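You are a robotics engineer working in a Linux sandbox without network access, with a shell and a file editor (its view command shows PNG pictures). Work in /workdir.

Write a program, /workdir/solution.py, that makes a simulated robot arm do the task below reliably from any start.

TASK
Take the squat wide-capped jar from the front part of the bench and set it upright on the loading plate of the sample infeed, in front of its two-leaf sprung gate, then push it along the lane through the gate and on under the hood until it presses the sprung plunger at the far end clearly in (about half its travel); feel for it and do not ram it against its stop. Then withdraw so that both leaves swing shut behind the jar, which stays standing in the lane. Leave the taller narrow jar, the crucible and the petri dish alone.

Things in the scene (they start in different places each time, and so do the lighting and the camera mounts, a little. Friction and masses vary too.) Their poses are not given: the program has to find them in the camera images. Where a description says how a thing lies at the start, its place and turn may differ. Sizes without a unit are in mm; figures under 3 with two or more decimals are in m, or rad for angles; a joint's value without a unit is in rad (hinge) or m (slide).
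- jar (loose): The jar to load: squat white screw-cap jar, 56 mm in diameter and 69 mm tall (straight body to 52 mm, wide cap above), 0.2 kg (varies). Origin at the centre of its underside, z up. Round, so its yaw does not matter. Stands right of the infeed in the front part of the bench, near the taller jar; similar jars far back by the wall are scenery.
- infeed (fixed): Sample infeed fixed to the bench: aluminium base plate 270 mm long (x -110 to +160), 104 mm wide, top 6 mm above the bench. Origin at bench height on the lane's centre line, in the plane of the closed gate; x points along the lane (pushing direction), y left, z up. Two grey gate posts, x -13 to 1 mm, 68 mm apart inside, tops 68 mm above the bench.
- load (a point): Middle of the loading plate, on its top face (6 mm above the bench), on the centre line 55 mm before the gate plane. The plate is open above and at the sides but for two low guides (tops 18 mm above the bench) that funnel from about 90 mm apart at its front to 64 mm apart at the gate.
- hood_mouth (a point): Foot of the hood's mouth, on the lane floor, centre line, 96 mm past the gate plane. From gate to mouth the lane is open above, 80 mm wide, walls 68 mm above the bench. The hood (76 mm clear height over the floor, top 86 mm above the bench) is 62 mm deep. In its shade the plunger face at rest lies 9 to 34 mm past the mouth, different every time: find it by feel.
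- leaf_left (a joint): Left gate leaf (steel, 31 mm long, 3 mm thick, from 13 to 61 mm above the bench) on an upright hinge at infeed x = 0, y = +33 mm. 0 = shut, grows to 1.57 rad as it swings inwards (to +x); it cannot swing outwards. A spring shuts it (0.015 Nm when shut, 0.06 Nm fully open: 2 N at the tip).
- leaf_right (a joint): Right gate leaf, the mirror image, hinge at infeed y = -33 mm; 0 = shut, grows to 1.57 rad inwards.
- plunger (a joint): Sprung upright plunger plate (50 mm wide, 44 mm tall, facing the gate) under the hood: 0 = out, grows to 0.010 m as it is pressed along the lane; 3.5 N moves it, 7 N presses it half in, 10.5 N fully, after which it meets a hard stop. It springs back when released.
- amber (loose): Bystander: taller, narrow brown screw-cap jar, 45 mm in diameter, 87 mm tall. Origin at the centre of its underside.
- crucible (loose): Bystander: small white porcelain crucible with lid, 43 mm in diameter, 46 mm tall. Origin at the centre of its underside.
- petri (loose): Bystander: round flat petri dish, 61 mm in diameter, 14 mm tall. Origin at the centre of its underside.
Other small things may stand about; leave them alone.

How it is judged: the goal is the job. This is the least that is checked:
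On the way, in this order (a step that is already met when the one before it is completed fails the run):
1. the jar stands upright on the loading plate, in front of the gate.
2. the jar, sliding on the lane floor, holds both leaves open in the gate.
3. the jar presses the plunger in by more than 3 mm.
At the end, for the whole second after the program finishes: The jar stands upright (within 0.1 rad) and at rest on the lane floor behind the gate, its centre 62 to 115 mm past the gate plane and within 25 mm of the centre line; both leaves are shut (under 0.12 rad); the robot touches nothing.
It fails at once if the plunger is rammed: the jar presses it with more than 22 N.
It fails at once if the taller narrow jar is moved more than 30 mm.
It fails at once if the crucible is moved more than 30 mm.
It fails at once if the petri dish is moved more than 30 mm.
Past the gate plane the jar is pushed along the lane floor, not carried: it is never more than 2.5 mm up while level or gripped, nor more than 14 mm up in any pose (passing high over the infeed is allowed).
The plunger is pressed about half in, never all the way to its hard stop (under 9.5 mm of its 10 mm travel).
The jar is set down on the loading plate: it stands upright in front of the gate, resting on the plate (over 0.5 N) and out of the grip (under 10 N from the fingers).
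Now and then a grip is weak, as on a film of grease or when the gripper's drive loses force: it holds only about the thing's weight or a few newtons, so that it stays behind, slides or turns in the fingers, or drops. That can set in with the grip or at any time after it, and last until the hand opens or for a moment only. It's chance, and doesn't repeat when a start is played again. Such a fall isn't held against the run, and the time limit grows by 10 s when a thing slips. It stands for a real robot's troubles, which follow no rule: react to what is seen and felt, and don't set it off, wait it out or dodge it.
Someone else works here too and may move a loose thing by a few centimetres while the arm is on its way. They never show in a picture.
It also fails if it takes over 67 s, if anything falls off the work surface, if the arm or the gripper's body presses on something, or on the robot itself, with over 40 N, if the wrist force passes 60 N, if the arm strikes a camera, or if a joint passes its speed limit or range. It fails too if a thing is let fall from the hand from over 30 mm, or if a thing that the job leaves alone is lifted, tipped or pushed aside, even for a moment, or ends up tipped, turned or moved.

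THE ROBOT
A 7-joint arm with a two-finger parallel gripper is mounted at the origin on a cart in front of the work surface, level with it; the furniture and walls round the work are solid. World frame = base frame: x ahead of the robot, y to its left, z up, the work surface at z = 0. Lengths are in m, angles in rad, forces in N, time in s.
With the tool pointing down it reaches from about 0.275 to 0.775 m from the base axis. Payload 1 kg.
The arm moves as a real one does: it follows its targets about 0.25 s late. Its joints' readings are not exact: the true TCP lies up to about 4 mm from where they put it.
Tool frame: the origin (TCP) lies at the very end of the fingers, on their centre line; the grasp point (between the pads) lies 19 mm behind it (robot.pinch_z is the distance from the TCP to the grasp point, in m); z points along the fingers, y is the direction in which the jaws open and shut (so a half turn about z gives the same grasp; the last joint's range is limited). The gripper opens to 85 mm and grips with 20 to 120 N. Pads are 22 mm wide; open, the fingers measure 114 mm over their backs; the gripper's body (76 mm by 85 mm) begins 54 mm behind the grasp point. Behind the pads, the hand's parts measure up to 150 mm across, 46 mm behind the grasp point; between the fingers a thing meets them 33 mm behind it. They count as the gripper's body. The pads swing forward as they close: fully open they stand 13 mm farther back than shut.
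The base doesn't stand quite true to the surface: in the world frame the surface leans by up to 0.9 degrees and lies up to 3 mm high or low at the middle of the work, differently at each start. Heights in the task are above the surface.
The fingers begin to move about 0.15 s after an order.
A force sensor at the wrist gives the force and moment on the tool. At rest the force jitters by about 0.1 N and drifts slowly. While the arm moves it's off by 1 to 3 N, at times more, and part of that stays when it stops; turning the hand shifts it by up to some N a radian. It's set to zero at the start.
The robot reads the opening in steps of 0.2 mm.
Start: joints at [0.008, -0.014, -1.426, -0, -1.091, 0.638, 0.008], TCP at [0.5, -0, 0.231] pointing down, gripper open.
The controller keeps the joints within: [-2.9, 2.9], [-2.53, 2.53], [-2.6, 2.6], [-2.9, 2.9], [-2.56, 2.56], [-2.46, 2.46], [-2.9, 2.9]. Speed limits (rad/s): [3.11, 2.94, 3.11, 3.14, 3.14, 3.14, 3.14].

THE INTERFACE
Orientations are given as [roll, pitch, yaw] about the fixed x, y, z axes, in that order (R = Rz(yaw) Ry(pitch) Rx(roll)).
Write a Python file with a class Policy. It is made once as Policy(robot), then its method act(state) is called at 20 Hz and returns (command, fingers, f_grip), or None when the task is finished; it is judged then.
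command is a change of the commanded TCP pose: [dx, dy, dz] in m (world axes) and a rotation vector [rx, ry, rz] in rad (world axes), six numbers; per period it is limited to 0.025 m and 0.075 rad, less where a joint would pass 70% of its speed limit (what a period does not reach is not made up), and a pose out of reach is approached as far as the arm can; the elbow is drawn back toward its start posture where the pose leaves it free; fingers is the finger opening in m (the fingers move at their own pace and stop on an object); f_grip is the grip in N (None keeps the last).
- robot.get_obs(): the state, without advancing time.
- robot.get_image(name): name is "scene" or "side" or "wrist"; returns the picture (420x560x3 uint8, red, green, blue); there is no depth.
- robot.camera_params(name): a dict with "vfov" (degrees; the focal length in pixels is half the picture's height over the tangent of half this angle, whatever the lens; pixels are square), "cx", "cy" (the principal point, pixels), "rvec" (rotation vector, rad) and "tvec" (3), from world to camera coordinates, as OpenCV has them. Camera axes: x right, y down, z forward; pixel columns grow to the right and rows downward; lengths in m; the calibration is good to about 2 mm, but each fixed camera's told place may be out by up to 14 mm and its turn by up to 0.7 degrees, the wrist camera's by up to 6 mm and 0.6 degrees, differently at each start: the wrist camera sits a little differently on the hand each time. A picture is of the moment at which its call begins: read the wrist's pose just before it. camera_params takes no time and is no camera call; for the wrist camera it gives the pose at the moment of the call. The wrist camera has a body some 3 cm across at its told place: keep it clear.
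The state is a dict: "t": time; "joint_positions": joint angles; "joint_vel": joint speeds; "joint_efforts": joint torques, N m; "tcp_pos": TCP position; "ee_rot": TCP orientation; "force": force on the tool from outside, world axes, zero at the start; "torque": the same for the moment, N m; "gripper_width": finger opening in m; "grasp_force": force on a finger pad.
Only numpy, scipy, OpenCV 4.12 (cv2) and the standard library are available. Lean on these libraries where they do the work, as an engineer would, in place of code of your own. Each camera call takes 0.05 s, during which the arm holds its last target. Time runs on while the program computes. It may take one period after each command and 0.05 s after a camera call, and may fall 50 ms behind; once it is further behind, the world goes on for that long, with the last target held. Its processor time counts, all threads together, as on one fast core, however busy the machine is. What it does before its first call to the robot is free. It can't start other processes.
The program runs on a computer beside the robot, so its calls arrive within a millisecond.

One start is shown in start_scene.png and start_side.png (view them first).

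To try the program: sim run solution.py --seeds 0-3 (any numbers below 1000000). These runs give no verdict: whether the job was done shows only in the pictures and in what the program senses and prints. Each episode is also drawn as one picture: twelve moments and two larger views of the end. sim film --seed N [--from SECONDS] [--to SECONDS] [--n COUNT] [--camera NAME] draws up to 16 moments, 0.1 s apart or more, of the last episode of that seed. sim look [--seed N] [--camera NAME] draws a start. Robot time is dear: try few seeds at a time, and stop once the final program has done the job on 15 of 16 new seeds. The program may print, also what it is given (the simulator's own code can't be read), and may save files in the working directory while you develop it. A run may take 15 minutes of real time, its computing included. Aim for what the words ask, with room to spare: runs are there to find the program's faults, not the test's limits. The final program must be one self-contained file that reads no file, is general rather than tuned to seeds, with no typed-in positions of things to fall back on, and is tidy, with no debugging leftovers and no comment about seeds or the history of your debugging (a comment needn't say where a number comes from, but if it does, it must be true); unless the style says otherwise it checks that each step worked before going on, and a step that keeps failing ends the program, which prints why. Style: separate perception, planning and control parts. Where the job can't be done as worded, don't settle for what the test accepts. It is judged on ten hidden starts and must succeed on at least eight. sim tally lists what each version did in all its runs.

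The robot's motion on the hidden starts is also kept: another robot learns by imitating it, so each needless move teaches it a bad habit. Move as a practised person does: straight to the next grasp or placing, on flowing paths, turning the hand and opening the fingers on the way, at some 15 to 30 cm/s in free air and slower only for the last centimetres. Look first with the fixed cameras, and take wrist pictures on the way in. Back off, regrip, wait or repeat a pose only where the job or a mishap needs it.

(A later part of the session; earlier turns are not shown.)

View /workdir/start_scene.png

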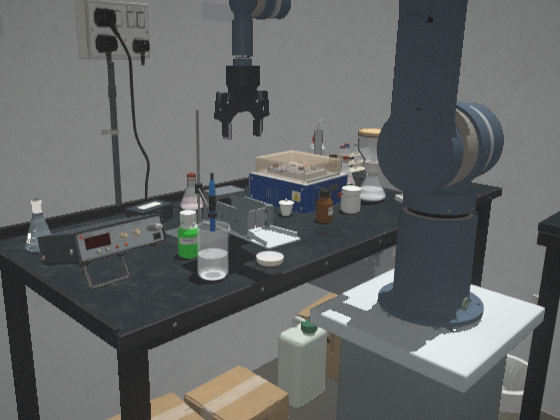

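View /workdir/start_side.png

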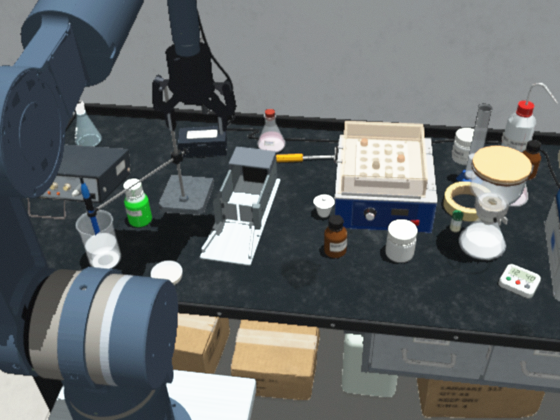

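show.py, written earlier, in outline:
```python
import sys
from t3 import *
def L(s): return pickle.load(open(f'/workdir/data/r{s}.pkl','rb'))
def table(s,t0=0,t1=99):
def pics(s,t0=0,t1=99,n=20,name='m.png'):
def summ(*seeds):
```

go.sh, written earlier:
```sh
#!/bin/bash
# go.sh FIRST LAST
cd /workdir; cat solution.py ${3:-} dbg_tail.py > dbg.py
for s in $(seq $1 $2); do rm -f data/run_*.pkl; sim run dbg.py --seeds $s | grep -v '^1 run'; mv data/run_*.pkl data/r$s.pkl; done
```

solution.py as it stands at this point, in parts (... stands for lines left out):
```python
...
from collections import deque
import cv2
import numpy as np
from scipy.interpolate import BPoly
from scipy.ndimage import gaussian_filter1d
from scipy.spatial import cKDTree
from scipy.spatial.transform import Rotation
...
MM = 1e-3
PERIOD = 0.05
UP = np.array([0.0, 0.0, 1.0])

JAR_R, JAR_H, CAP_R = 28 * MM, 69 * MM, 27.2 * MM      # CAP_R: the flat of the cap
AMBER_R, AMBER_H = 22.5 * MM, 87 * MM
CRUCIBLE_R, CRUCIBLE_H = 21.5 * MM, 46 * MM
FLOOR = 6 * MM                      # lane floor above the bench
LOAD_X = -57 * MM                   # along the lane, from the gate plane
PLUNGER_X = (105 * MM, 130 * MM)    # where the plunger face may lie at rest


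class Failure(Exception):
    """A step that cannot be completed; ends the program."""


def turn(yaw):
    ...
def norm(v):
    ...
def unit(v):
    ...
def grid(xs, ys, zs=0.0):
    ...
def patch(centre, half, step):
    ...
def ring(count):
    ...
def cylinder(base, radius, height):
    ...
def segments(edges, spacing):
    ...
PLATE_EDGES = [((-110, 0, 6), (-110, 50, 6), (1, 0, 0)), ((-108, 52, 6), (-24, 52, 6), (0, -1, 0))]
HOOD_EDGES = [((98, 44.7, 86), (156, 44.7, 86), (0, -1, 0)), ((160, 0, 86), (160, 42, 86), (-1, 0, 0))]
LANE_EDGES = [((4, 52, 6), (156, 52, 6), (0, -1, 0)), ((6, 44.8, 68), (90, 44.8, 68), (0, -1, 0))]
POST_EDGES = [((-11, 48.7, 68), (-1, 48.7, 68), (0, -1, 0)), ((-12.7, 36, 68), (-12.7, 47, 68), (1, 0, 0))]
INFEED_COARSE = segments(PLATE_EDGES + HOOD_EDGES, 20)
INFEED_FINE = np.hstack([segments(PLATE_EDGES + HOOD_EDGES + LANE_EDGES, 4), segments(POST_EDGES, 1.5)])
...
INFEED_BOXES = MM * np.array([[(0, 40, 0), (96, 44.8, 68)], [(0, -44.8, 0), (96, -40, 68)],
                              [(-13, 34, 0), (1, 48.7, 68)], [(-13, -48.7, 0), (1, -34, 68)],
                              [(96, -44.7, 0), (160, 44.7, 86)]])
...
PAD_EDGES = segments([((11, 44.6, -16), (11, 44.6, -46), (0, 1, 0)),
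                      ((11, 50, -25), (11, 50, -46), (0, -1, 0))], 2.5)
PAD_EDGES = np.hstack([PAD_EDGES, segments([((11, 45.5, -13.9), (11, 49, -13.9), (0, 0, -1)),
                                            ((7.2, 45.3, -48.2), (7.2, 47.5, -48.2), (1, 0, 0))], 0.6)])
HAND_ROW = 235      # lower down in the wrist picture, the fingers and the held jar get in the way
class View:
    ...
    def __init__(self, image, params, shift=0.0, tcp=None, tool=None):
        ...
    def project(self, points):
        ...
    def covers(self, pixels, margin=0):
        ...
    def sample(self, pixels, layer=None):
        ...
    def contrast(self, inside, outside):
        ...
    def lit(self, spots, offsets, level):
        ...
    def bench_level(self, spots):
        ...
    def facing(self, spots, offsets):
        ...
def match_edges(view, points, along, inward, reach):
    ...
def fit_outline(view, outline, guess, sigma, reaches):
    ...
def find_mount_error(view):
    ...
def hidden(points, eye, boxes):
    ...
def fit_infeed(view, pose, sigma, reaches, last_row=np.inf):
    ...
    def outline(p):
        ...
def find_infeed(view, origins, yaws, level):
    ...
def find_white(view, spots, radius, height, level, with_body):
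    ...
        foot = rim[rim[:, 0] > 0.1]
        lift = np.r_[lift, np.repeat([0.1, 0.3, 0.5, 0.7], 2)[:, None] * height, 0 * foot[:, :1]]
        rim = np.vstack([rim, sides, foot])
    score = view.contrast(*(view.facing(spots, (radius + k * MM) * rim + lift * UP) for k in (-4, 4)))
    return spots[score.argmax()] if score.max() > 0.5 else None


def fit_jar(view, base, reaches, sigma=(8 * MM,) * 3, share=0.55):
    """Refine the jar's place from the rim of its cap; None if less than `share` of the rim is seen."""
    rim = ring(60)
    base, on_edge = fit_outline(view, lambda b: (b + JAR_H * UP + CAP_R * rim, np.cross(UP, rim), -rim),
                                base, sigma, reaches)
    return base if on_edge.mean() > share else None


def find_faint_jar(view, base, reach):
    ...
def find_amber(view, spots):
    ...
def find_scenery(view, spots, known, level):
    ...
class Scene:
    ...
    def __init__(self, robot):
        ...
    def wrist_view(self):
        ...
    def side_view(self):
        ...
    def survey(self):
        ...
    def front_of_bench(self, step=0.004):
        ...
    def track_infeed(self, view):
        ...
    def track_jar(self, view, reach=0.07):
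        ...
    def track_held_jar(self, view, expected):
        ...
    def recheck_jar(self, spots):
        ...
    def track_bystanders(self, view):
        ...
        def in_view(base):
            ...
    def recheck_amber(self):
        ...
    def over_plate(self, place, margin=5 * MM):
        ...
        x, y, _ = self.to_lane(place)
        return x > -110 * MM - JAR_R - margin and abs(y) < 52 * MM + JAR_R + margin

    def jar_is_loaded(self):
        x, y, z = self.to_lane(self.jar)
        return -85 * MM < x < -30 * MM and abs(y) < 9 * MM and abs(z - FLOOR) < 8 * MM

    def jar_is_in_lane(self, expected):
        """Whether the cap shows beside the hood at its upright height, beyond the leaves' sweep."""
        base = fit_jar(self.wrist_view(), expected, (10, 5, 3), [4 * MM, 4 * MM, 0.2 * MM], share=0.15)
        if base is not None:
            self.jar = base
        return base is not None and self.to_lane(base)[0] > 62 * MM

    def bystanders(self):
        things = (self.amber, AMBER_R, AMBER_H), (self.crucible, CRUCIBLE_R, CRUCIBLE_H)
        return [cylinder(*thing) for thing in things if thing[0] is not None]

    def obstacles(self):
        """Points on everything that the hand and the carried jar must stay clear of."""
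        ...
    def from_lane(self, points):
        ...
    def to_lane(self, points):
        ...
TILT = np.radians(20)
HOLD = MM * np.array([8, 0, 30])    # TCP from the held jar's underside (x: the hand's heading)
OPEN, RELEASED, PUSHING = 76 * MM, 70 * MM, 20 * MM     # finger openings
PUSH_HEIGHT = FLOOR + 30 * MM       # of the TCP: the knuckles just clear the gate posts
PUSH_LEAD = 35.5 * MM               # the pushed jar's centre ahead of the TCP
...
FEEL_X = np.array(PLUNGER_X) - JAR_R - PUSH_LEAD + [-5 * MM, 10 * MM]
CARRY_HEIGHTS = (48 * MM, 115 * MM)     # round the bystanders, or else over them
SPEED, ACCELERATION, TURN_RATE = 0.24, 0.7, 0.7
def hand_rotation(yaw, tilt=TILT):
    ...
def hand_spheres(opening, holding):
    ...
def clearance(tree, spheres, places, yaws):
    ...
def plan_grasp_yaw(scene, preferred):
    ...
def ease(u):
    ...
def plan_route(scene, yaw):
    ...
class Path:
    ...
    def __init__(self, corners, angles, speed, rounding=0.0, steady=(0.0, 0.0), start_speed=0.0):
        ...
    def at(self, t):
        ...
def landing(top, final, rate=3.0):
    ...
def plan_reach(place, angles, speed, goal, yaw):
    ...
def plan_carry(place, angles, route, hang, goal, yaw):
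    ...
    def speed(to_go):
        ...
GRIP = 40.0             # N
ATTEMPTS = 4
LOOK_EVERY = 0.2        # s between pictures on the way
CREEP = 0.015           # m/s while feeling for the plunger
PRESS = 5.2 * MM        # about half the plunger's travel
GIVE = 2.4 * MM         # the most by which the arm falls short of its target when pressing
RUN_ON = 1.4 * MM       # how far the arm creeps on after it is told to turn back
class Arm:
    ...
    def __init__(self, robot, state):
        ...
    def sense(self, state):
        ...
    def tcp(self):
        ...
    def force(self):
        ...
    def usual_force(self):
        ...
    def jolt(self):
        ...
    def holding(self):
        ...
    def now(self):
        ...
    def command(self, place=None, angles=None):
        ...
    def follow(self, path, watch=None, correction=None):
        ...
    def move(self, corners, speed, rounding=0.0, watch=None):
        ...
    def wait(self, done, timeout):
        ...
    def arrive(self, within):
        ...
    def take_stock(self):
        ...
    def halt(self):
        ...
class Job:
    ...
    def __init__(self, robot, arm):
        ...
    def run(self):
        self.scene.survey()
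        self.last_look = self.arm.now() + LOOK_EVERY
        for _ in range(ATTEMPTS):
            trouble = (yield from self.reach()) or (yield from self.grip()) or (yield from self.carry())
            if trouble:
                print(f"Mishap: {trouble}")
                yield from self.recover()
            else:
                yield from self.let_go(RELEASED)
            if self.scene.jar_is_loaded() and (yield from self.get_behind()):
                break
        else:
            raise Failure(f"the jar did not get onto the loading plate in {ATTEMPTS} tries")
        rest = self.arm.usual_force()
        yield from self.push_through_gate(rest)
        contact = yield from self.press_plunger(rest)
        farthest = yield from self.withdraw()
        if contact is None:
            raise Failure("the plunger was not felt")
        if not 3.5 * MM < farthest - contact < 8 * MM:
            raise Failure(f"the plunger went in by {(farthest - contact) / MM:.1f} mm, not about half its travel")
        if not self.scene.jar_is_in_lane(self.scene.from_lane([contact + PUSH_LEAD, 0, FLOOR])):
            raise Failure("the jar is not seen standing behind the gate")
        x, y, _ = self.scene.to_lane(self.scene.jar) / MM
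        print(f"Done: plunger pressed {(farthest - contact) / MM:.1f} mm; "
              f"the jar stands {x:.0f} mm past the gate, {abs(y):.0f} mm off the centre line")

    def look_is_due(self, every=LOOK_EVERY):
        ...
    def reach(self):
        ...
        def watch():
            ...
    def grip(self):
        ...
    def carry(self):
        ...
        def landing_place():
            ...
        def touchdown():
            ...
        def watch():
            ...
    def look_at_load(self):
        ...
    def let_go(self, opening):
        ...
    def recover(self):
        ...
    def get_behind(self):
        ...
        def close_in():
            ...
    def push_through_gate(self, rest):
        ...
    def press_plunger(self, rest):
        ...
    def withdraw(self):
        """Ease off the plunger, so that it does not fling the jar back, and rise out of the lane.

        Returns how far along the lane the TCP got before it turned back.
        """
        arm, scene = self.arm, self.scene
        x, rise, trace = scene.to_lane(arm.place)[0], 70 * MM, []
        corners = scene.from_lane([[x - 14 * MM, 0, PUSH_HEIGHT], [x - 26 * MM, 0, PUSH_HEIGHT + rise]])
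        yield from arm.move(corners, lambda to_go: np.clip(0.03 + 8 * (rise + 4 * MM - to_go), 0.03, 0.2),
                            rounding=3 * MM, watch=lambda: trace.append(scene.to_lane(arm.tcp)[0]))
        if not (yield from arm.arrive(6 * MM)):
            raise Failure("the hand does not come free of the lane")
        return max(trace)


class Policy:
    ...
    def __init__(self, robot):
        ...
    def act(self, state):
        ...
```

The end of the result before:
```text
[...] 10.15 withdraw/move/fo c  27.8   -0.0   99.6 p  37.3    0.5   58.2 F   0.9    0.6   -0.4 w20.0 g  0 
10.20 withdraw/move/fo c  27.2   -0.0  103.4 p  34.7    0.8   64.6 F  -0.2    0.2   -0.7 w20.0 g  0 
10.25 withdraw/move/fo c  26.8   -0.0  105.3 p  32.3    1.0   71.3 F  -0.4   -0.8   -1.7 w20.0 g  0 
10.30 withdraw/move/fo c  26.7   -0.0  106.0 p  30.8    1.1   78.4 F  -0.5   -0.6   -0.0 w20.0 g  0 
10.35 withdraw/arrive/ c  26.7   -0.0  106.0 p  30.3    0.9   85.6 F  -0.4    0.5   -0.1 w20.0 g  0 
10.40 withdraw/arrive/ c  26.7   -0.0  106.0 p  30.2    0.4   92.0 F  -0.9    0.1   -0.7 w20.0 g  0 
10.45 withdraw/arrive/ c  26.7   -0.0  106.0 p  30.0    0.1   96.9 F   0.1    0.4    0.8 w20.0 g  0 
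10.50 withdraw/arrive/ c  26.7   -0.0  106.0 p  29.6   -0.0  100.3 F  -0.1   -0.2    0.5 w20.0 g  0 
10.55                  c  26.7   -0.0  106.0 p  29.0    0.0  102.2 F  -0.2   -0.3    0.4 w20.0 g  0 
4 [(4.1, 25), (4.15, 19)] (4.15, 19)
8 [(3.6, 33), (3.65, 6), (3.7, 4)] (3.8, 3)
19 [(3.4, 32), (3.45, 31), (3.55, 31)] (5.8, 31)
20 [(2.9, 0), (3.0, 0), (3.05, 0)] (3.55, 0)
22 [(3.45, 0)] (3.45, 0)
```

```bash
cd /workdir; sed -i 's/\[\[x - 14 \* MM, 0, PUSH_HEIGHT\], \[x - 26 \* MM/[[x - 16 * MM, 0, PUSH_HEIGHT], [x - 26 * MM/' solution.py; python3 -m pyflakes solution.py 2>&1 | head; md5sum solution.py; sim run solution.py --seeds 1000-1007
```

```text
cf357cf9728bf1cd599e3c024320575c  solution.py
seed 1000: ran (12.5 s)
  peaks (forces smoothed over 0.04 s; joint_speed as a share of its limit): {'wrist_N': 11.77, 'joint_speed': 0.23}; upsets: ['jar was moved 30 mm at 0.6 s']
  printed:
    Stopped: the jar is not seen standing behind the gate
seed 1001: ran (11.55 s)
  peaks (forces smoothed over 0.04 s; joint_speed as a share of its limit): {'wrist_N': 8.96, 'joint_speed': 0.29}; upsets: ['jar was moved 31 mm at 1.1 s']
  printed:
    Done: plunger pressed 5.5 mm; the jar stands 79 mm past the gate, 0 mm off the centre line
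seed 1002: ran (13.15 s)
  peaks (forces smoothed over 0.04 s; joint_speed as a share of its limit): {'wrist_N': 11.55, 'joint_speed': 0.19}
  printed:
    Done: plunger pressed 5.5 mm; the jar stands 85 mm past the gate, 2 mm off the centre line
seed 1003: ran (12.6 s)
  peaks (forces smoothed over 0.04 s; joint_speed as a share of its limit): {'wrist_N': 8.96, 'joint_speed': 0.18}; upsets: ['jar was moved 34 mm at 1.2 s']
  printed:
    Done: plunger pressed 5.6 mm; the jar stands 79 mm past the gate, 0 mm off the centre line
seed 1004: ran (14.6 s)
  peaks (forces smoothed over 0.04 s; joint_speed as a share of its limit): {'wrist_N': 11.64, 'joint_speed': 0.23}; upsets: ['jar was moved 32 mm at 1.6 s']
  printed:
    Done: plunger pressed 5.2 mm; the jar stands 93 mm past the gate, 1 mm off the centre line
seed 1005: ran (14.2 s)
  peaks (forces smoothed over 0.04 s; joint_speed as a share of its limit): {'wrist_N': 10.93, 'joint_speed': 0.22}
  printed:
    Done: plunger pressed 5.2 mm; the jar stands 82 mm past the gate, 1 mm off the centre line
seed 1006: ran (13.2 s)
  peaks (forces smoothed over 0.04 s; joint_speed as a share of its limit): {'wrist_N': 10.79, 'joint_speed': 0.24}; upsets: ['jar was moved 27 mm at 1.0 s']
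  printed:
    Done: plunger pressed 5.3 mm; the jar stands 98 mm past the gate, 0 mm off the centre line
seed 1007: ran (14.25 s)
  peaks (forces smoothed over 0.04 s; joint_speed as a share of its limit): {'wrist_N': 11.31, 'joint_speed': 0.22}; upsets: ['jar was moved 19 mm at 1.6 s']
  printed:
    Done: plunger pressed 5.7 mm; the jar stands 83 mm past the gate, 3 mm off the centre line
seed 1000 drawn, picture: /workdir/pics/film_63_1000.png
seed 1001 drawn, picture: /workdir/pics/film_63_1001.png
seed 1002 drawn, picture: /workdir/pics/film_63_1002.png
seed 1003 drawn, picture: /workdir/pics/film_63_1003.png
seed 1004 drawn, picture: /workdir/pics/film_63_1004.png
seed 1005 drawn, picture: /workdir/pics/film_63_1005.png
seed 1006 drawn, picture: /workdir/pics/film_63_1006.png
seed 1007 drawn, picture: /workdir/pics/film_63_1007.png
8 run
```

```bash
cd /workdir; cat > ends.py <<'E'
import sys,glob,cv2,numpy as np
o=[]
for f in sys.argv[1:]:
    im=cv2.imread(f); a=np.hstack([im[675:,170:450],cv2.resize(im[790:1015,760:1060],None,fx=2,fy=2)]); cv2.putText(a,f.split('_')[-1][:-4],(5,50),0,.9,(0,255,255),2); o.append(a)
cv2.imwrite('m.png',np.vstack([np.hstack(o[i:i+2]) for i in range(0,len(o),2)]))
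E
python3 ends.py pics/film_63_100*.png
```

View /workdir/m.png

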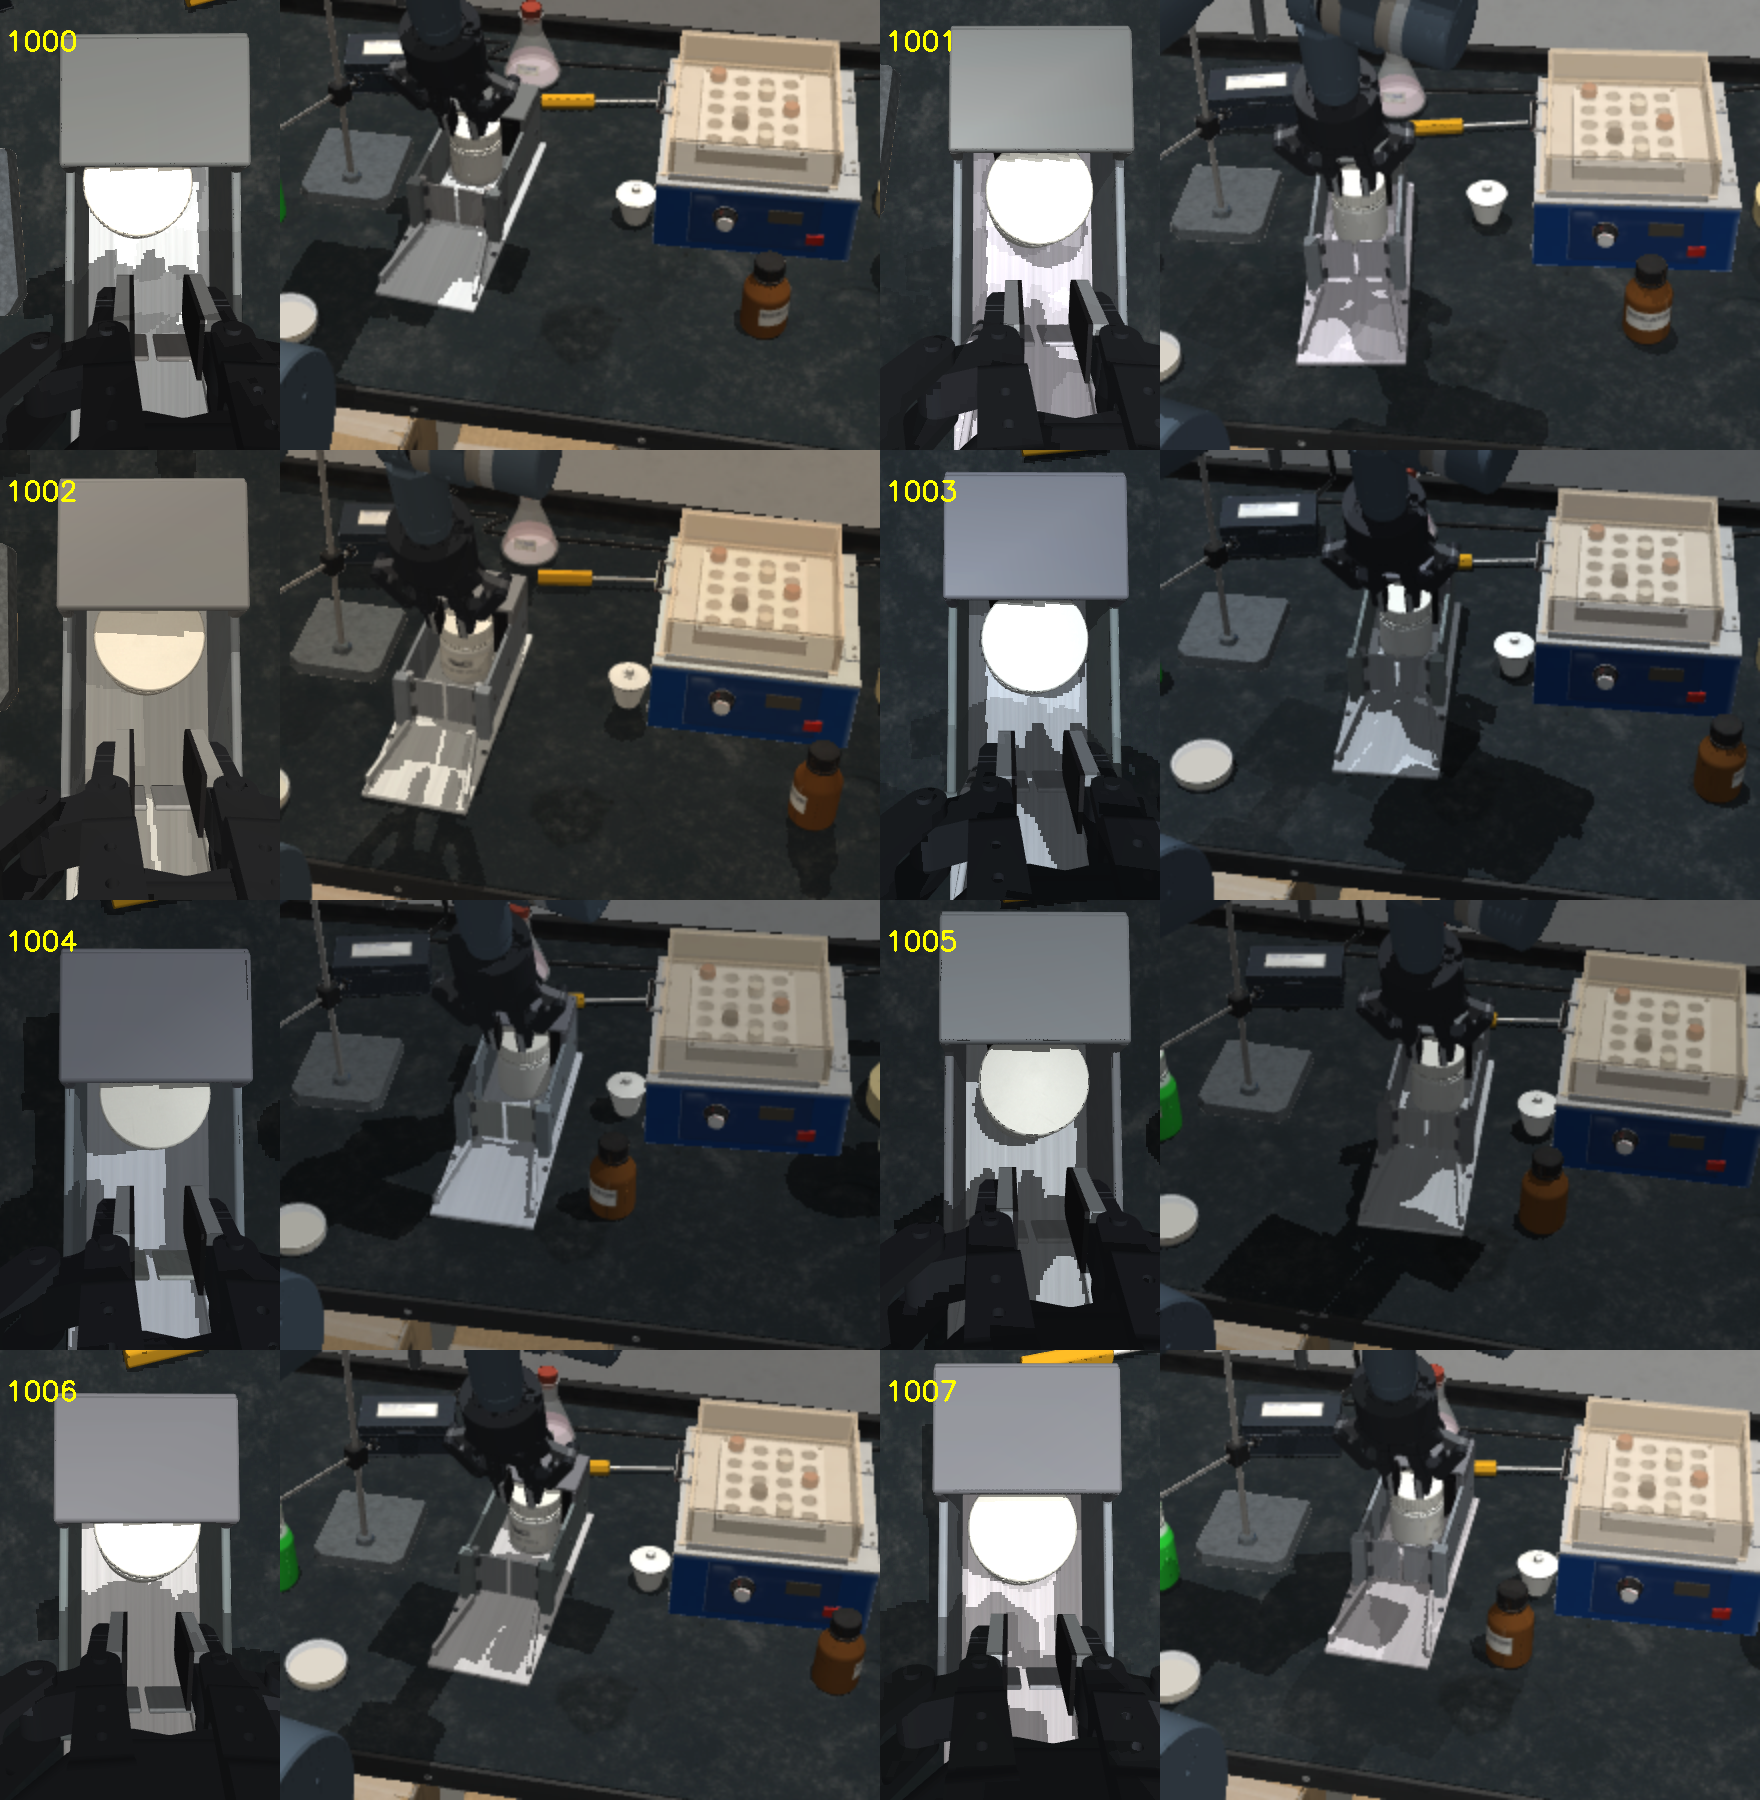

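```bash
cd /workdir; ./go.sh 1000 1000; python3 show.py summ 1000; python3 show.py table 1000 7.0 11 | cut -c1-100; sim film --seed 1000 --from 7.1 --to 10.1 --n 16 --camera wrist
```

```text
seed 1000: ran (12.5 s)
  peaks (forces smoothed over 0.04 s; joint_speed as a share of its limit): {'wrist_N': 11.77, 'joint_speed': 0.23}; upsets: ['jar was moved 30 mm at 0.6 s']
  printed:
    Stopped: the jar is not seen standing behind the gate
seed 1000 drawn, picture: /workdir/pics/film_64_1000.png
seed 1000 reach@0.00 grip@2.20 carry@2.55 let_go@5.20 get_behind@5.40 push_through_gate@6.20 press_plunger@8.05 withdraw@9.85 @11.15
   jar jump 0.7 [-0.0109  0.0273 -0.0015] tcp-jar [0.037 0.164 0.22 ]
   side err [ 22.7 -26.8  -0.4] amber [0. 0.] infeed drift [-4.7  0.5  1.6  2.4] yaw -0.09 hang [ -9.6   0.1 -32. ] cpu 0.046
   down: dz -2.3 Fz 8.0 placed [-53.8  -0.4   2.9] contact x 56.0 depth 5.2 F [-9.   0.3  7.9] end jar [-53.8  -0.4   2.9]
 7.00 push_through_gat c -22.1   -0.0   36.0 p -52.2   -1.1   36.0 F  -4.5   -0.3    3.7 w20.0 g  2 
 7.05 push_through_gat c -17.1   -0.0   36.0 p -47.3   -1.2   36.0 F  -4.8    0.7    3.9 w20.0 g  2 
 7.10 push_through_gat c -12.1   -0.0   36.0 p -42.6   -1.2   36.0 F  -6.0    2.2    4.8 w20.0 g  3 
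 7.15 push_through_gat c  -7.1   -0.0   36.0 p -37.8   -1.3   35.9 F  -7.7    0.9    7.0 w20.0 g  3 
 7.20 push_through_gat c  -2.1   -0.0   36.0 p -32.8   -1.4   35.9 F  -5.5    1.6    4.4 w20.0 g  3 
 7.25 push_through_gat c   2.9   -0.0   36.0 p -27.7   -1.5   35.9 F  -4.1    2.0    3.1 w20.0 g  2 
 7.30 push_through_gat c   7.9    0.0   36.0 p -22.2   -1.6   36.1 F  -3.3   -0.2    2.3 w20.0 g  2 
 7.35 push_through_gat c  12.7   -0.0   36.0 p -16.9   -1.7   36.1 F  -2.6    0.3    2.8 w20.0 g  1 
 7.40 push_through_gat c  16.8   -0.0   36.0 p -11.7   -1.8   36.2 F  -1.8    0.1    1.3 w20.0 g  1 
 7.45 push_through_gat c  20.4    0.0   36.0 p  -6.7   -1.8   36.3 F  -1.2   -0.0    1.3 w20.0 g  1 
 7.50 push_through_gat c  23.5    0.0   36.0 p  -1.6   -1.9   36.3 F  -1.0   -0.1    2.2 w20.0 g  1 
 7.55 push_through_gat c  26.1   -0.0   36.0 p   3.3   -2.0   36.3 F   0.4    0.3   -1.2 w20.0 g  0 
 7.60 push_through_gat c  28.4   -0.0   36.0 p   7.9   -2.1   36.3 F   0.1   -0.1    0.2 w20.0 g  0 
 7.65 push_through_gat c  30.4   -0.0   36.0 p  10.0   -2.1   35.4 F  -7.8    1.6    2.9 w20.0 g  3 
 7.70 push_through_gat c  32.1    0.0   36.0 p  12.8   -1.9   34.8 F  -7.2    1.3    0.4 w20.0 g  3 
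 7.75 push_through_gat c  33.5    0.0   36.0 p  16.3   -1.9   34.6 F  -5.9    1.8   -0.7 w20.0 g  2 
 7.80 push_through_gat c  34.8    0.0   36.0 p  19.6   -1.8   34.6 F  -4.9    0.2   -0.2 w20.0 g  2 
 7.85 push_through_gat c  35.8   -0.0   36.0 p  22.6   -1.8   34.7 F  -4.5    0.5    0.2 w20.0 g  2 
 7.90 push_through_gat c  36.6    0.0   36.0 p  25.4   -1.7   35.0 F  -4.5    0.3   -0.5 w20.0 g  2 
 7.95 push_through_gat c  37.1   -0.0   36.0 p  28.3   -1.5   35.5 F  -3.4    0.0   -0.7 w20.0 g  1 
 8.00 push_through_gat c  37.5   -0.0   36.0 p  30.7   -1.3   36.0 F  -2.6   -0.9   -0.7 w20.0 g  2 
 8.05 press_plunger    c  38.3    0.0   36.0 p  32.6   -1.0   36.3 F  -2.2   -0.6    0.5 w20.0 g  1 
 8.10 press_plunger    c  39.0    0.0   36.0 p  34.1   -0.7   36.6 F  -2.8   -0.5    0.3 w20.0 g  1 
 8.15 press_plunger    c  39.8    0.0   36.0 p  35.2   -0.6   36.7 F  -2.9   -0.0    0.2 w20.0 g  1 
 8.20 press_plunger    c  40.5    0.0   36.0 p  36.1   -0.4   36.7 F  -2.8   -0.1   -0.1 w20.0 g  1 
 8.25 press_plunger    c  41.3    0.0   36.0 p  37.0   -0.3   36.7 F  -2.8    0.2    0.1 w20.0 g  1 
 8.30 press_plunger    c  42.0    0.0   36.0 p  37.8   -0.2   36.7 F  -3.0   -0.2   -0.1 w20.0 g  1 
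 8.35 press_plunger    c  42.8    0.0   36.0 p  38.6   -0.2   36.7 F  -2.9   -0.2   -0.1 w20.0 g  1 
 8.40 press_plunger    c  43.5    0.0   36.0 p  39.4   -0.1   36.7 F  -2.9   -0.1    0.1 w20.0 g  1 
 8.45 press_plunger    c  44.3    0.0   36.0 p  40.2   -0.1   36.7 F  -2.6   -0.1    0.0 w20.0 g  1 
 8.50 press_plunger    c  45.0    0.0   36.0 p  40.9   -0.1   36.7 F  -2.3    0.1    0.1 w20.0 g  1 
 8.55 press_plunger    c  45.8    0.0   36.0 p  41.7   -0.1   36.7 F  -2.3   -0.1    0.3 w20.0 g  1 
 8.60 press_plunger    c  46.5    0.0   36.0 p  42.5   -0.1   36.7 F  -2.8   -0.5    0.5 w20.0 g  1 
 8.65 press_plunger    c  47.3    0.0   36.0 p  43.2   -0.1   36.6 F  -3.0   -0.1    0.4 w20.0 g  1 
 8.70 press_plunger    c  48.0    0.0   36.0 p  43.9   -0.1   36.6 F  -3.2    0.1   -0.2 w20.0 g  1 
 8.75 press_plunger    c  48.8    0.0   36.0 p  44.7   -0.1   36.6 F  -3.2    0.2   -0.2 w20.0 g  1 
 8.80 press_plunger    c  49.5    0.0   36.0 p  45.7   -0.1   36.8 F  -3.1    0.8   -0.3 w20.0 g  1 
 8.85 press_plunger    c  50.3    0.0   36.0 p  47.1   -0.1   37.1 F  -0.7    0.0    0.1 w20.0 g  0 
 8.90 press_plunger    c  51.0    0.0   36.0 p  48.2   -0.1   37.3 F  -0.3   -0.6    0.2 w20.0 g  0 
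 8.95 press_plunger    c  51.8    0.0   36.0 p  48.8   -0.1   37.3 F  -0.3   -0.4   -0.0 w20.0 g  0 
 9.00 press_plunger    c  52.5    0.0   36.0 p  49.3   -0.1   37.2 F  -0.4   -0.1   -0.1 w20.0 g  0 
 9.05 press_plunger    c  53.3    0.0   36.0 p  49.9   -0.1   37.1 F  -0.2   -0.3    0.1 w20.0 g  0 
 9.10 press_plunger    c  54.0    0.0   36.0 p  50.5   -0.1   36.9 F  -0.4   -0.0    0.4 w20.0 g  0 
 9.15 press_plunger    c  54.8    0.0   36.0 p  51.0   -0.1   36.8 F  -0.5    0.3    0.3 w20.0 g  0 
 9.20 press_plunger    c  55.5    0.0   36.0 p  51.7   -0.1   36.7 F  -0.4   -0.2    0.2 w20.0 g  0 
 9.25 press_plunger    c  56.3    0.0   36.0 p  52.4   -0.1   36.7 F  -1.0   -0.3   -0.1 w20.0 g  0 
 9.30 press_plunger    c  57.0    0.0   36.0 p  53.1   -0.1   36.7 F  -0.3   -0.2   -0.0 w20.0 g  0 
 9.35 press_plunger    c  57.8    0.0   36.0 p  53.9   -0.0   36.7 F  -0.4   -0.4    0.2 w20.0 g  0 
 9.40 press_plunger    c  58.5    0.0   36.0 p  54.6    0.1   36.7 F  -0.6   -0.3    0.7 w20.0 g  0 
 9.45 press_plunger    c  59.3    0.0   36.0 p  55.3    0.1   36.7 F  -0.9   -0.2    0.4 w20.0 g  0 
 9.50 press_plunger    c  60.0    0.0   36.0 p  55.7    0.1   36.5 F  -3.0   -0.1    2.2 w20.0 g  1 
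 9.55 press_plunger    c  60.8    0.0   36.0 p  56.0    0.1   36.4 F  -5.0    0.2    5.1 w20.0 g  3 
 9.60 press_plunger    c  61.5    0.0   36.0 p  56.6    0.1   36.4 F  -5.4    0.6    5.2 w20.0 g  3 
 9.65 press_plunger    c  62.3    0.0   36.0 p  57.4    0.1   36.4 F  -5.8    0.3    5.1 w20.0 g  3 
 9.70 press_plunger    c  63.0    0.0   36.0 p  58.0    0.1   36.4 F  -6.4    0.3    5.7 w20.0 g  3 
 9.75 press_plunger    c  63.3    0.0   36.0 p  58.6    0.1   36.3 F  -7.2    0.3    6.3 w20.0 g  4 
 9.80 press_plunger    c  63.3    0.0   36.0 p  59.3    0.1   36.3 F  -7.6    0.3    6.9 w20.0 g  4 
 9.85 withdraw/move/fo c  62.6    0.0   36.0 p  59.9    0.1   36.3 F  -8.5    0.1    7.5 w20.0 g  4 
 9.90 withdraw/move/fo c  61.3    0.0   36.0 p  60.5    0.1   36.3 F  -8.7    0.3    7.8 w20.0 g  4 
 9.95 withdraw/move/fo c  59.8    0.0   36.0 p  60.9    0.1   36.3 F  -8.9    0.7    8.3 w20.0 g  5 
10.00 withdraw/move/fo c  58.3    0.0   36.0 p  61.1    0.1   36.3 F  -9.0    0.5    8.2 w20.0 g  5 
10.05 withdraw/move/fo c  56.8    0.0   36.0 p  61.1    0.1   36.3 F  -8.8    0.5    8.1 w20.0 g  5 
10.10 withdraw/move/fo c  55.3    0.0   36.0 p  61.1    0.1   36.3 F  -9.0    0.3    7.9 w20.0 g  5 
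10.15 withdraw/move/fo c  53.8    0.0   36.0 p  61.1    0.1   36.3 F  -9.1    0.7    8.1 w20.0 g  5 
10.20 withdraw/move/fo c  52.3    0.0   36.1 p  61.1    0.1   36.3 F  -7.4    0.4    6.7 w20.0 g  4 
10.25 withdraw/move/fo c  50.8    0.0   36.2 p  60.6    0.1   36.4 F  -5.2    0.2    5.5 w20.0 g  3 
10.30 withdraw/move/fo c  49.0    0.0   36.8 p  59.9    0.1   36.4 F  -5.2    0.6    4.8 w20.0 g  3 
10.35 withdraw/move/fo c  47.3    0.0   38.8 p  58.7    0.1   36.4 F  -4.4    0.1    4.2 w20.0 g  2 
10.40 withdraw/move/fo c  46.4    0.0   42.8 p  57.3    0.1   36.4 F  -3.1    0.6    3.3 w20.0 g  2 
10.45 withdraw/move/fo c  45.5   -0.0   48.7 p  55.4    0.1   36.5 F  -0.6   -0.1    0.4 w20.0 g  0 
10.50 withdraw/move/fo c  44.4   -0.0   56.2 p  53.6    0.1   37.1 F  -0.2    0.1   -0.1 w20.0 g  0 
10.55 withdraw/move/fo c  43.1   -0.0   65.5 p  51.4    0.2   38.3 F   0.2   -0.4   -0.4 w20.0 g  0 
10.60 withdraw/move/fo c  41.7   -0.0   75.4 p  49.8    0.2   40.7 F  -0.5   -0.6   -1.0 w20.0 g  0 
10.65 withdraw/move/fo c  40.3   -0.0   84.8 p  49.0    0.2   44.8 F  -0.4   -0.2   -0.5 w20.0 g  0 
10.70 withdraw/move/fo c  39.2    0.0   92.5 p  47.6    0.2   49.9 F  -0.2   -1.6   -0.6 w20.0 g  0 
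10.75 withdraw/move/fo c  38.4   -0.0   98.5 p  45.1    0.3   55.3 F  -0.5    0.4    0.6 w20.0 g  0 
10.80 withdraw/move/fo c  37.8   -0.0  102.7 p  42.5    0.3   61.3 F  -1.0    0.3   -0.3 w20.0 g  0 
10.85 withdraw/move/fo c  37.4    0.0  105.1 p  40.9    0.4   68.5 F  -0.6    0.2   -0.5 w20.0 g  0 
10.90 withdraw/move/fo c  37.3    0.0  106.0 p  40.5    0.4   76.6 F   0.5    0.7    1.1 w20.0 g  0 
10.95 withdraw/arrive/ c  37.3    0.0  106.0 p  40.6    0.4   84.5 F   0.4    1.9    1.2 w20.0 g  0 
11.00 withdraw/arrive/ c  37.3    0.0  106.0 p  40.9    0.4   91.3 F  -0.2    1.3    1.2 w20.0 g  0 
picture: /workdir/pics/part_1_1000.png
```

```bash
cd /workdir; python3 - <<'E'
s=open('solution.py').read()
a=s.index('    def jar_is_in_lane'); b=s.index('    def bystanders')
s=s[:a]+'''    def jar_is_in_lane(self, x):
        """Whether the cap shows about `x` along the lane, at its upright height and beyond the leaves."""
        view = self.wrist_view()
        for guess in self.from_lane(grid(x, np.array([0, 5, -5, 10, -10]) * MM, FLOOR)):
            base = fit_jar(view, guess, (10, 5, 3), [4 * MM, 4 * MM, 0.2 * MM], share=0.22)
            if base is not None:
                self.jar = base
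                return self.to_lane(base)[0] > 62 * MM
        return False

'''+s[b:]
s=s.replace("jar_is_in_lane(self.scene.from_lane([contact + PUSH_LEAD, 0, FLOOR]))","jar_is_in_lane(contact + PUSH_LEAD)")
open('solution.py','w').write(s)
E
cat > t9.py <<'E'
from show import *
for s in [1000,23]+list(range(1,21)):
  log,P=L(s); c,st,p,im,i=P[-1]; e=log[-1]; sc=Scene(None); sc.infeed=e['infeed']; sc.jar=np.zeros(3)
  tool=Rotation.from_euler('xyz',st['ee_rot']).as_matrix(); sc.wrist_view=lambda:View(im,p,tool@e['mount'])
  x=max(sc.to_lane(k['st']['tcp_pos'])[0] for k in log[-50:])-.0052+PUSH_LEAD
  print(s,round(x*1e3,1),sc.jar_is_in_lane(x),(sc.to_lane(sc.jar)*1e3).round(1),'| 20 mm short:',sc.jar_is_in_lane(x-.02))
E
python3 t9.py
```

```text
1000 91.4 True [92.   8.3  6. ] | 20 mm short: True
23 94.0 True [93.5 -1.9  6. ] | 20 mm short: False
1 91.2 True [90.9 -0.2  6. ] | 20 mm short: True
2 93.1 True [93.  -2.6  6. ] | 20 mm short: True
3 80.2 True [80.5  1.2  5.9] | 20 mm short: False
4 92.3 True [93.   0.2  6. ] | 20 mm short: True
5 103.1 True [100.9  -0.9   6. ] | 20 mm short: True
6 84.7 True [84.3 -1.3  5.9] | 20 mm short: True
7 86.0 True [85.  1.  6.] | 20 mm short: True
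8 99.8 True [100.4   1.8   6. ] | 20 mm short: True
9 95.9 True [96.3 -1.4  6. ] | 20 mm short: True
10 91.5 True [90.9  0.8  6. ] | 20 mm short: True
11 92.2 True [91.9  1.1  6. ] | 20 mm short: True
12 86.9 True [86.9  0.8  6. ] | 20 mm short: True
13 83.0 True [84.2  0.6  6. ] | 20 mm short: True
14 94.4 True [93.9 -1.4  6. ] | 20 mm short: True
15 85.4 True [83.8  1.4  6. ] | 20 mm short: False
16 80.9 True [79.6  0.3  5.9] | 20 mm short: False
17 82.7 True [82.6 -1.1  5.9] | 20 mm short: False
18 103.2 True [101.1  -0.8   6. ] | 20 mm short: False
19 86.2 True [87.1 -0.9  6. ] | 20 mm short: False
20 81.6 True [80.1  2.2  6. ] | 20 mm short: False
```

```bash
cd /workdir; cat > t9.py <<'E'
from show import *
rim=ring(60)
for s in [1000,23]+list(range(1,21)):
  log,P=L(s); c,st,p,im,i=P[-1]; e=log[-1]; sc=Scene(None); sc.infeed=e['infeed']
  tool=Rotation.from_euler('xyz',st['ee_rot']).as_matrix(); v=View(im,p,tool@e['mount'])
  x=max(sc.to_lane(k['st']['tcp_pos'])[0] for k in log[-50:])-.0052+PUSH_LEAD; out=[]
  for dx in (0,-.02,-.035):
    R=[fit_outline(v,lambda b:(b+JAR_H*UP+CAP_R*rim,np.cross(UP,rim),-rim),g,[.004,.004,.0002],(10,5,3)) for g in sc.from_lane(grid(x+dx,np.array([0,5,-5,10,-10])*MM,FLOOR))]
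    b,ok=max(R,key=lambda r:r[1].mean()); l=rim@turn(e['infeed'][3]); vis=sc.to_lane(b)[0]+CAP_R*l[:,0]<.09
    out.append(f'{(sc.to_lane(b)[:2]*1e3).round()} {ok.mean():.2f} {ok[vis].mean():.2f}')
  print(s,' | '.join(out))
E
python3 t9.py
```

```text
1000 [92.  8.] 0.45 0.72 | [73.  5.] 0.23 0.26 | [54.  5.] 0.27 0.27
23 [93. -2.] 0.52 0.96 | [71.  0.] 0.20 0.20 | [ 61. -15.] 0.25 0.25
1 [91. -0.] 0.58 1.00 | [71.  0.] 0.28 0.22 | [58. -0.] 0.18 0.18
2 [93. -3.] 0.53 0.96 | [71.  1.] 0.30 0.27 | [59.  7.] 0.22 0.22
3 [80.  1.] 0.70 0.97 | [64.  6.] 0.17 0.19 | [45.  6.] 0.13 0.13
4 [93.  0.] 0.42 0.75 | [71.  5.] 0.30 0.24 | [55.  5.] 0.20 0.20
5 [101.  -1.] 0.47 1.00 | [ 87. -14.] 0.25 0.41 | [71.  8.] 0.30 0.24
6 [84. -1.] 0.62 0.97 | [68.  7.] 0.25 0.18 | [49.  7.] 0.17 0.17
7 [85.  1.] 0.63 1.00 | [66.  0.] 0.23 0.27 | [49.  5.] 0.20 0.20
8 [100.   2.] 0.45 0.96 | [79.  1.] 0.23 0.37 | [67.  1.] 0.18 0.22
9 [96. -1.] 0.50 1.00 | [72.  7.] 0.27 0.14 | [61.  6.] 0.18 0.18
10 [91.  1.] 0.57 1.00 | [71.  0.] 0.27 0.20 | [56.  9.] 0.22 0.22
11 [92.  1.] 0.58 1.00 | [71.  0.] 0.25 0.24 | [60.  0.] 0.15 0.15
12 [87.  1.] 0.62 0.97 | [72.  2.] 0.27 0.18 | [52.  6.] 0.23 0.23
13 [84.  1.] 0.55 0.88 | [67.  7.] 0.25 0.27 | [48.  7.] 0.27 0.27
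14 [94. -1.] 0.52 0.93 | [71.  7.] 0.23 0.18 | [62.  2.] 0.18 0.18
15 [84.  1.] 0.63 0.97 | [69. -9.] 0.20 0.15 | [49.  5.] 0.20 0.20
16 [80.  0.] 0.68 1.00 | [58.  5.] 0.25 0.25 | [41.  1.] 0.27 0.27
17 [83. -1.] 0.63 0.94 | [68.  5.] 0.20 0.19 | [49.  5.] 0.22 0.22
18 [101.  -1.] 0.35 0.73 | [82.  7.] 0.15 0.17 | [70.  7.] 0.22 0.17
19 [87. -1.] 0.63 1.00 | [71.  6.] 0.20 0.16 | [51.  6.] 0.23 0.23
20 [80.  2.] 0.75 1.00 | [58.  6.] 0.18 0.18 | [44.  9.] 0.18 0.18
```

```bash
cd /workdir; python3 - <<'E'
s=open('solution.py').read()
def rep(a,b):
    global s
    assert s.count(a)==1,(s.count(a),a); s=s.replace(a,b)
rep("sigma=(8 * MM,) * 3, share=0.55):","sigma=(8 * MM,) * 3, share=0.55, rim=ring(60)):")
rep('''of the rim is seen."""
    rim = ring(60)
''','''of the rim is seen."""
''')
rep('''        view = self.wrist_view()
        for guess''','''        view, rim = self.wrist_view(), ring(90)
        rim = rim[x + CAP_R * rim[:, 0] < HOOD_X - 6 * MM] @ turn(self.infeed[3]).T
        for guess''')
rep("0.2 * MM], share=0.22)","0.2 * MM], share=0.6, rim=rim)")
rep("PLUNGER_X = (","HOOD_X = 96 * MM\nPLUNGER_X = (")
open('solution.py','w').write(s)
E
cat > t9.py <<'E'
from show import *
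for s in [1000,23]+list(range(1,21)):
  log,P=L(s); c,st,p,im,i=P[-1]; e=log[-1]; sc=Scene(None); sc.infeed=e['infeed']; sc.jar=np.zeros(3)
  tool=Rotation.from_euler('xyz',st['ee_rot']).as_matrix(); sc.wrist_view=lambda:View(im,p,tool@e['mount'])
  x=max(sc.to_lane(k['st']['tcp_pos'])[0] for k in log[-50:])-.0052+PUSH_LEAD
  print(s,sc.jar_is_in_lane(x),(sc.to_lane(sc.jar)[:2]*1e3).round(),sc.jar_is_in_lane(x-.02),end=' ; ')
sc.jar_is_in_lane(.115); print(sc.jar_is_in_lane(.113))
E
python3 t9.py; python3 -m pyflakes solution.py; md5sum solution.py; sim run solution.py --seeds 2000-2007 | grep -v drawn
```

```text
1000 True [92.  8.] False ; 23 True [93. -2.] False ; 1 True [91. -0.] False ; 2 True [93. -2.] False ; 3 True [81.  1.] False ; 4 True [93.  0.] False ; 5 True [101.  -1.] False ; 6 True [84. -1.] False ; 7 True [85.  1.] False ; 8 True [100.   2.] False ; 9 True [96. -1.] False ; 10 True [91.  1.] False ; 11 True [92.  1.] False ; 12 True [87.  1.] False ; 13 True [84.  1.] False ; 14 True [94. -1.] False ; 15 True [84.  1.] False ; 16 True [80.  0.] False ; 17 True [83. -1.] False ; 18 True [101.  -1.] False ; 19 True [87. -1.] False ; 20 True [80.  2.] False ; False
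eaa3083bfe5a092f6f1f1a96c65c40ad  solution.py
seed 2000: ran (11.95 s, 0.05 s of it while the program computed)
  peaks (forces smoothed over 0.04 s; joint_speed as a share of its limit): {'wrist_N': 11.53, 'joint_speed': 0.23}; upsets: ['jar was moved 18 mm at 0.7 s']
  printed:
    Done: plunger pressed 5.6 mm; the jar stands 85 mm past the gate, 1 mm off the centre line
seed 2001: ran (12.1 s)
  peaks (forces smoothed over 0.04 s; joint_speed as a share of its limit): {'wrist_N': 12.15, 'joint_speed': 0.3}
  printed:
    Done: plunger pressed 5.4 mm; the jar stands 88 mm past the gate, 1 mm off the centre line
seed 2002: ran (14.4 s, 0.05 s of it while the program computed)
  peaks (forces smoothed over 0.04 s; joint_speed as a share of its limit): {'wrist_N': 10.93, 'joint_speed': 0.2}
  printed:
    Done: plunger pressed 5.3 mm; the jar stands 95 mm past the gate, 1 mm off the centre line
seed 2003: ran (13.4 s, 0.05 s of it while the program computed)
  peaks (forces smoothed over 0.04 s; joint_speed as a share of its limit): {'wrist_N': 12.57, 'joint_speed': 0.18}
  printed:
    Done: plunger pressed 5.2 mm; the jar stands 101 mm past the gate, 1 mm off the centre line
seed 2004: ran (14.3 s)
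  peaks (forces smoothed over 0.04 s; joint_speed as a share of its limit): {'wrist_N': 10.82, 'joint_speed': 0.21}; upsets: ['jar was moved 35 mm at 1.6 s']
  printed:
    Done: plunger pressed 5.5 mm; the jar stands 92 mm past the gate, 1 mm off the centre line
seed 2005: ran (13.3 s)
  peaks (forces smoothed over 0.04 s; joint_speed as a share of its limit): {'wrist_N': 8.85, 'joint_speed': 0.32}; upsets: ['jar was moved 27 mm at 1.4 s']
  printed:
    Done: plunger pressed 5.8 mm; the jar stands 79 mm past the gate, 0 mm off the centre line
seed 2006: ran (13.85 s)
  peaks (forces smoothed over 0.04 s; joint_speed as a share of its limit): {'wrist_N': 10.4, 'joint_speed': 0.25}; upsets: ['jar was moved 24 mm at 1.5 s']
  printed:
    Done: plunger pressed 5.4 mm; the jar stands 85 mm past the gate, 3 mm off the centre line
seed 2007: ran (13.05 s, 0.05 s of it while the program computed)
  peaks (forces smoothed over 0.04 s; joint_speed as a share of its limit): {'wrist_N': 11.6, 'joint_speed': 0.23}; upsets: ['jar was moved 34 mm at 0.9 s']
  printed:
    Done: plunger pressed 5.5 mm; the jar stands 94 mm past the gate, 1 mm off the centre line
8 run
```

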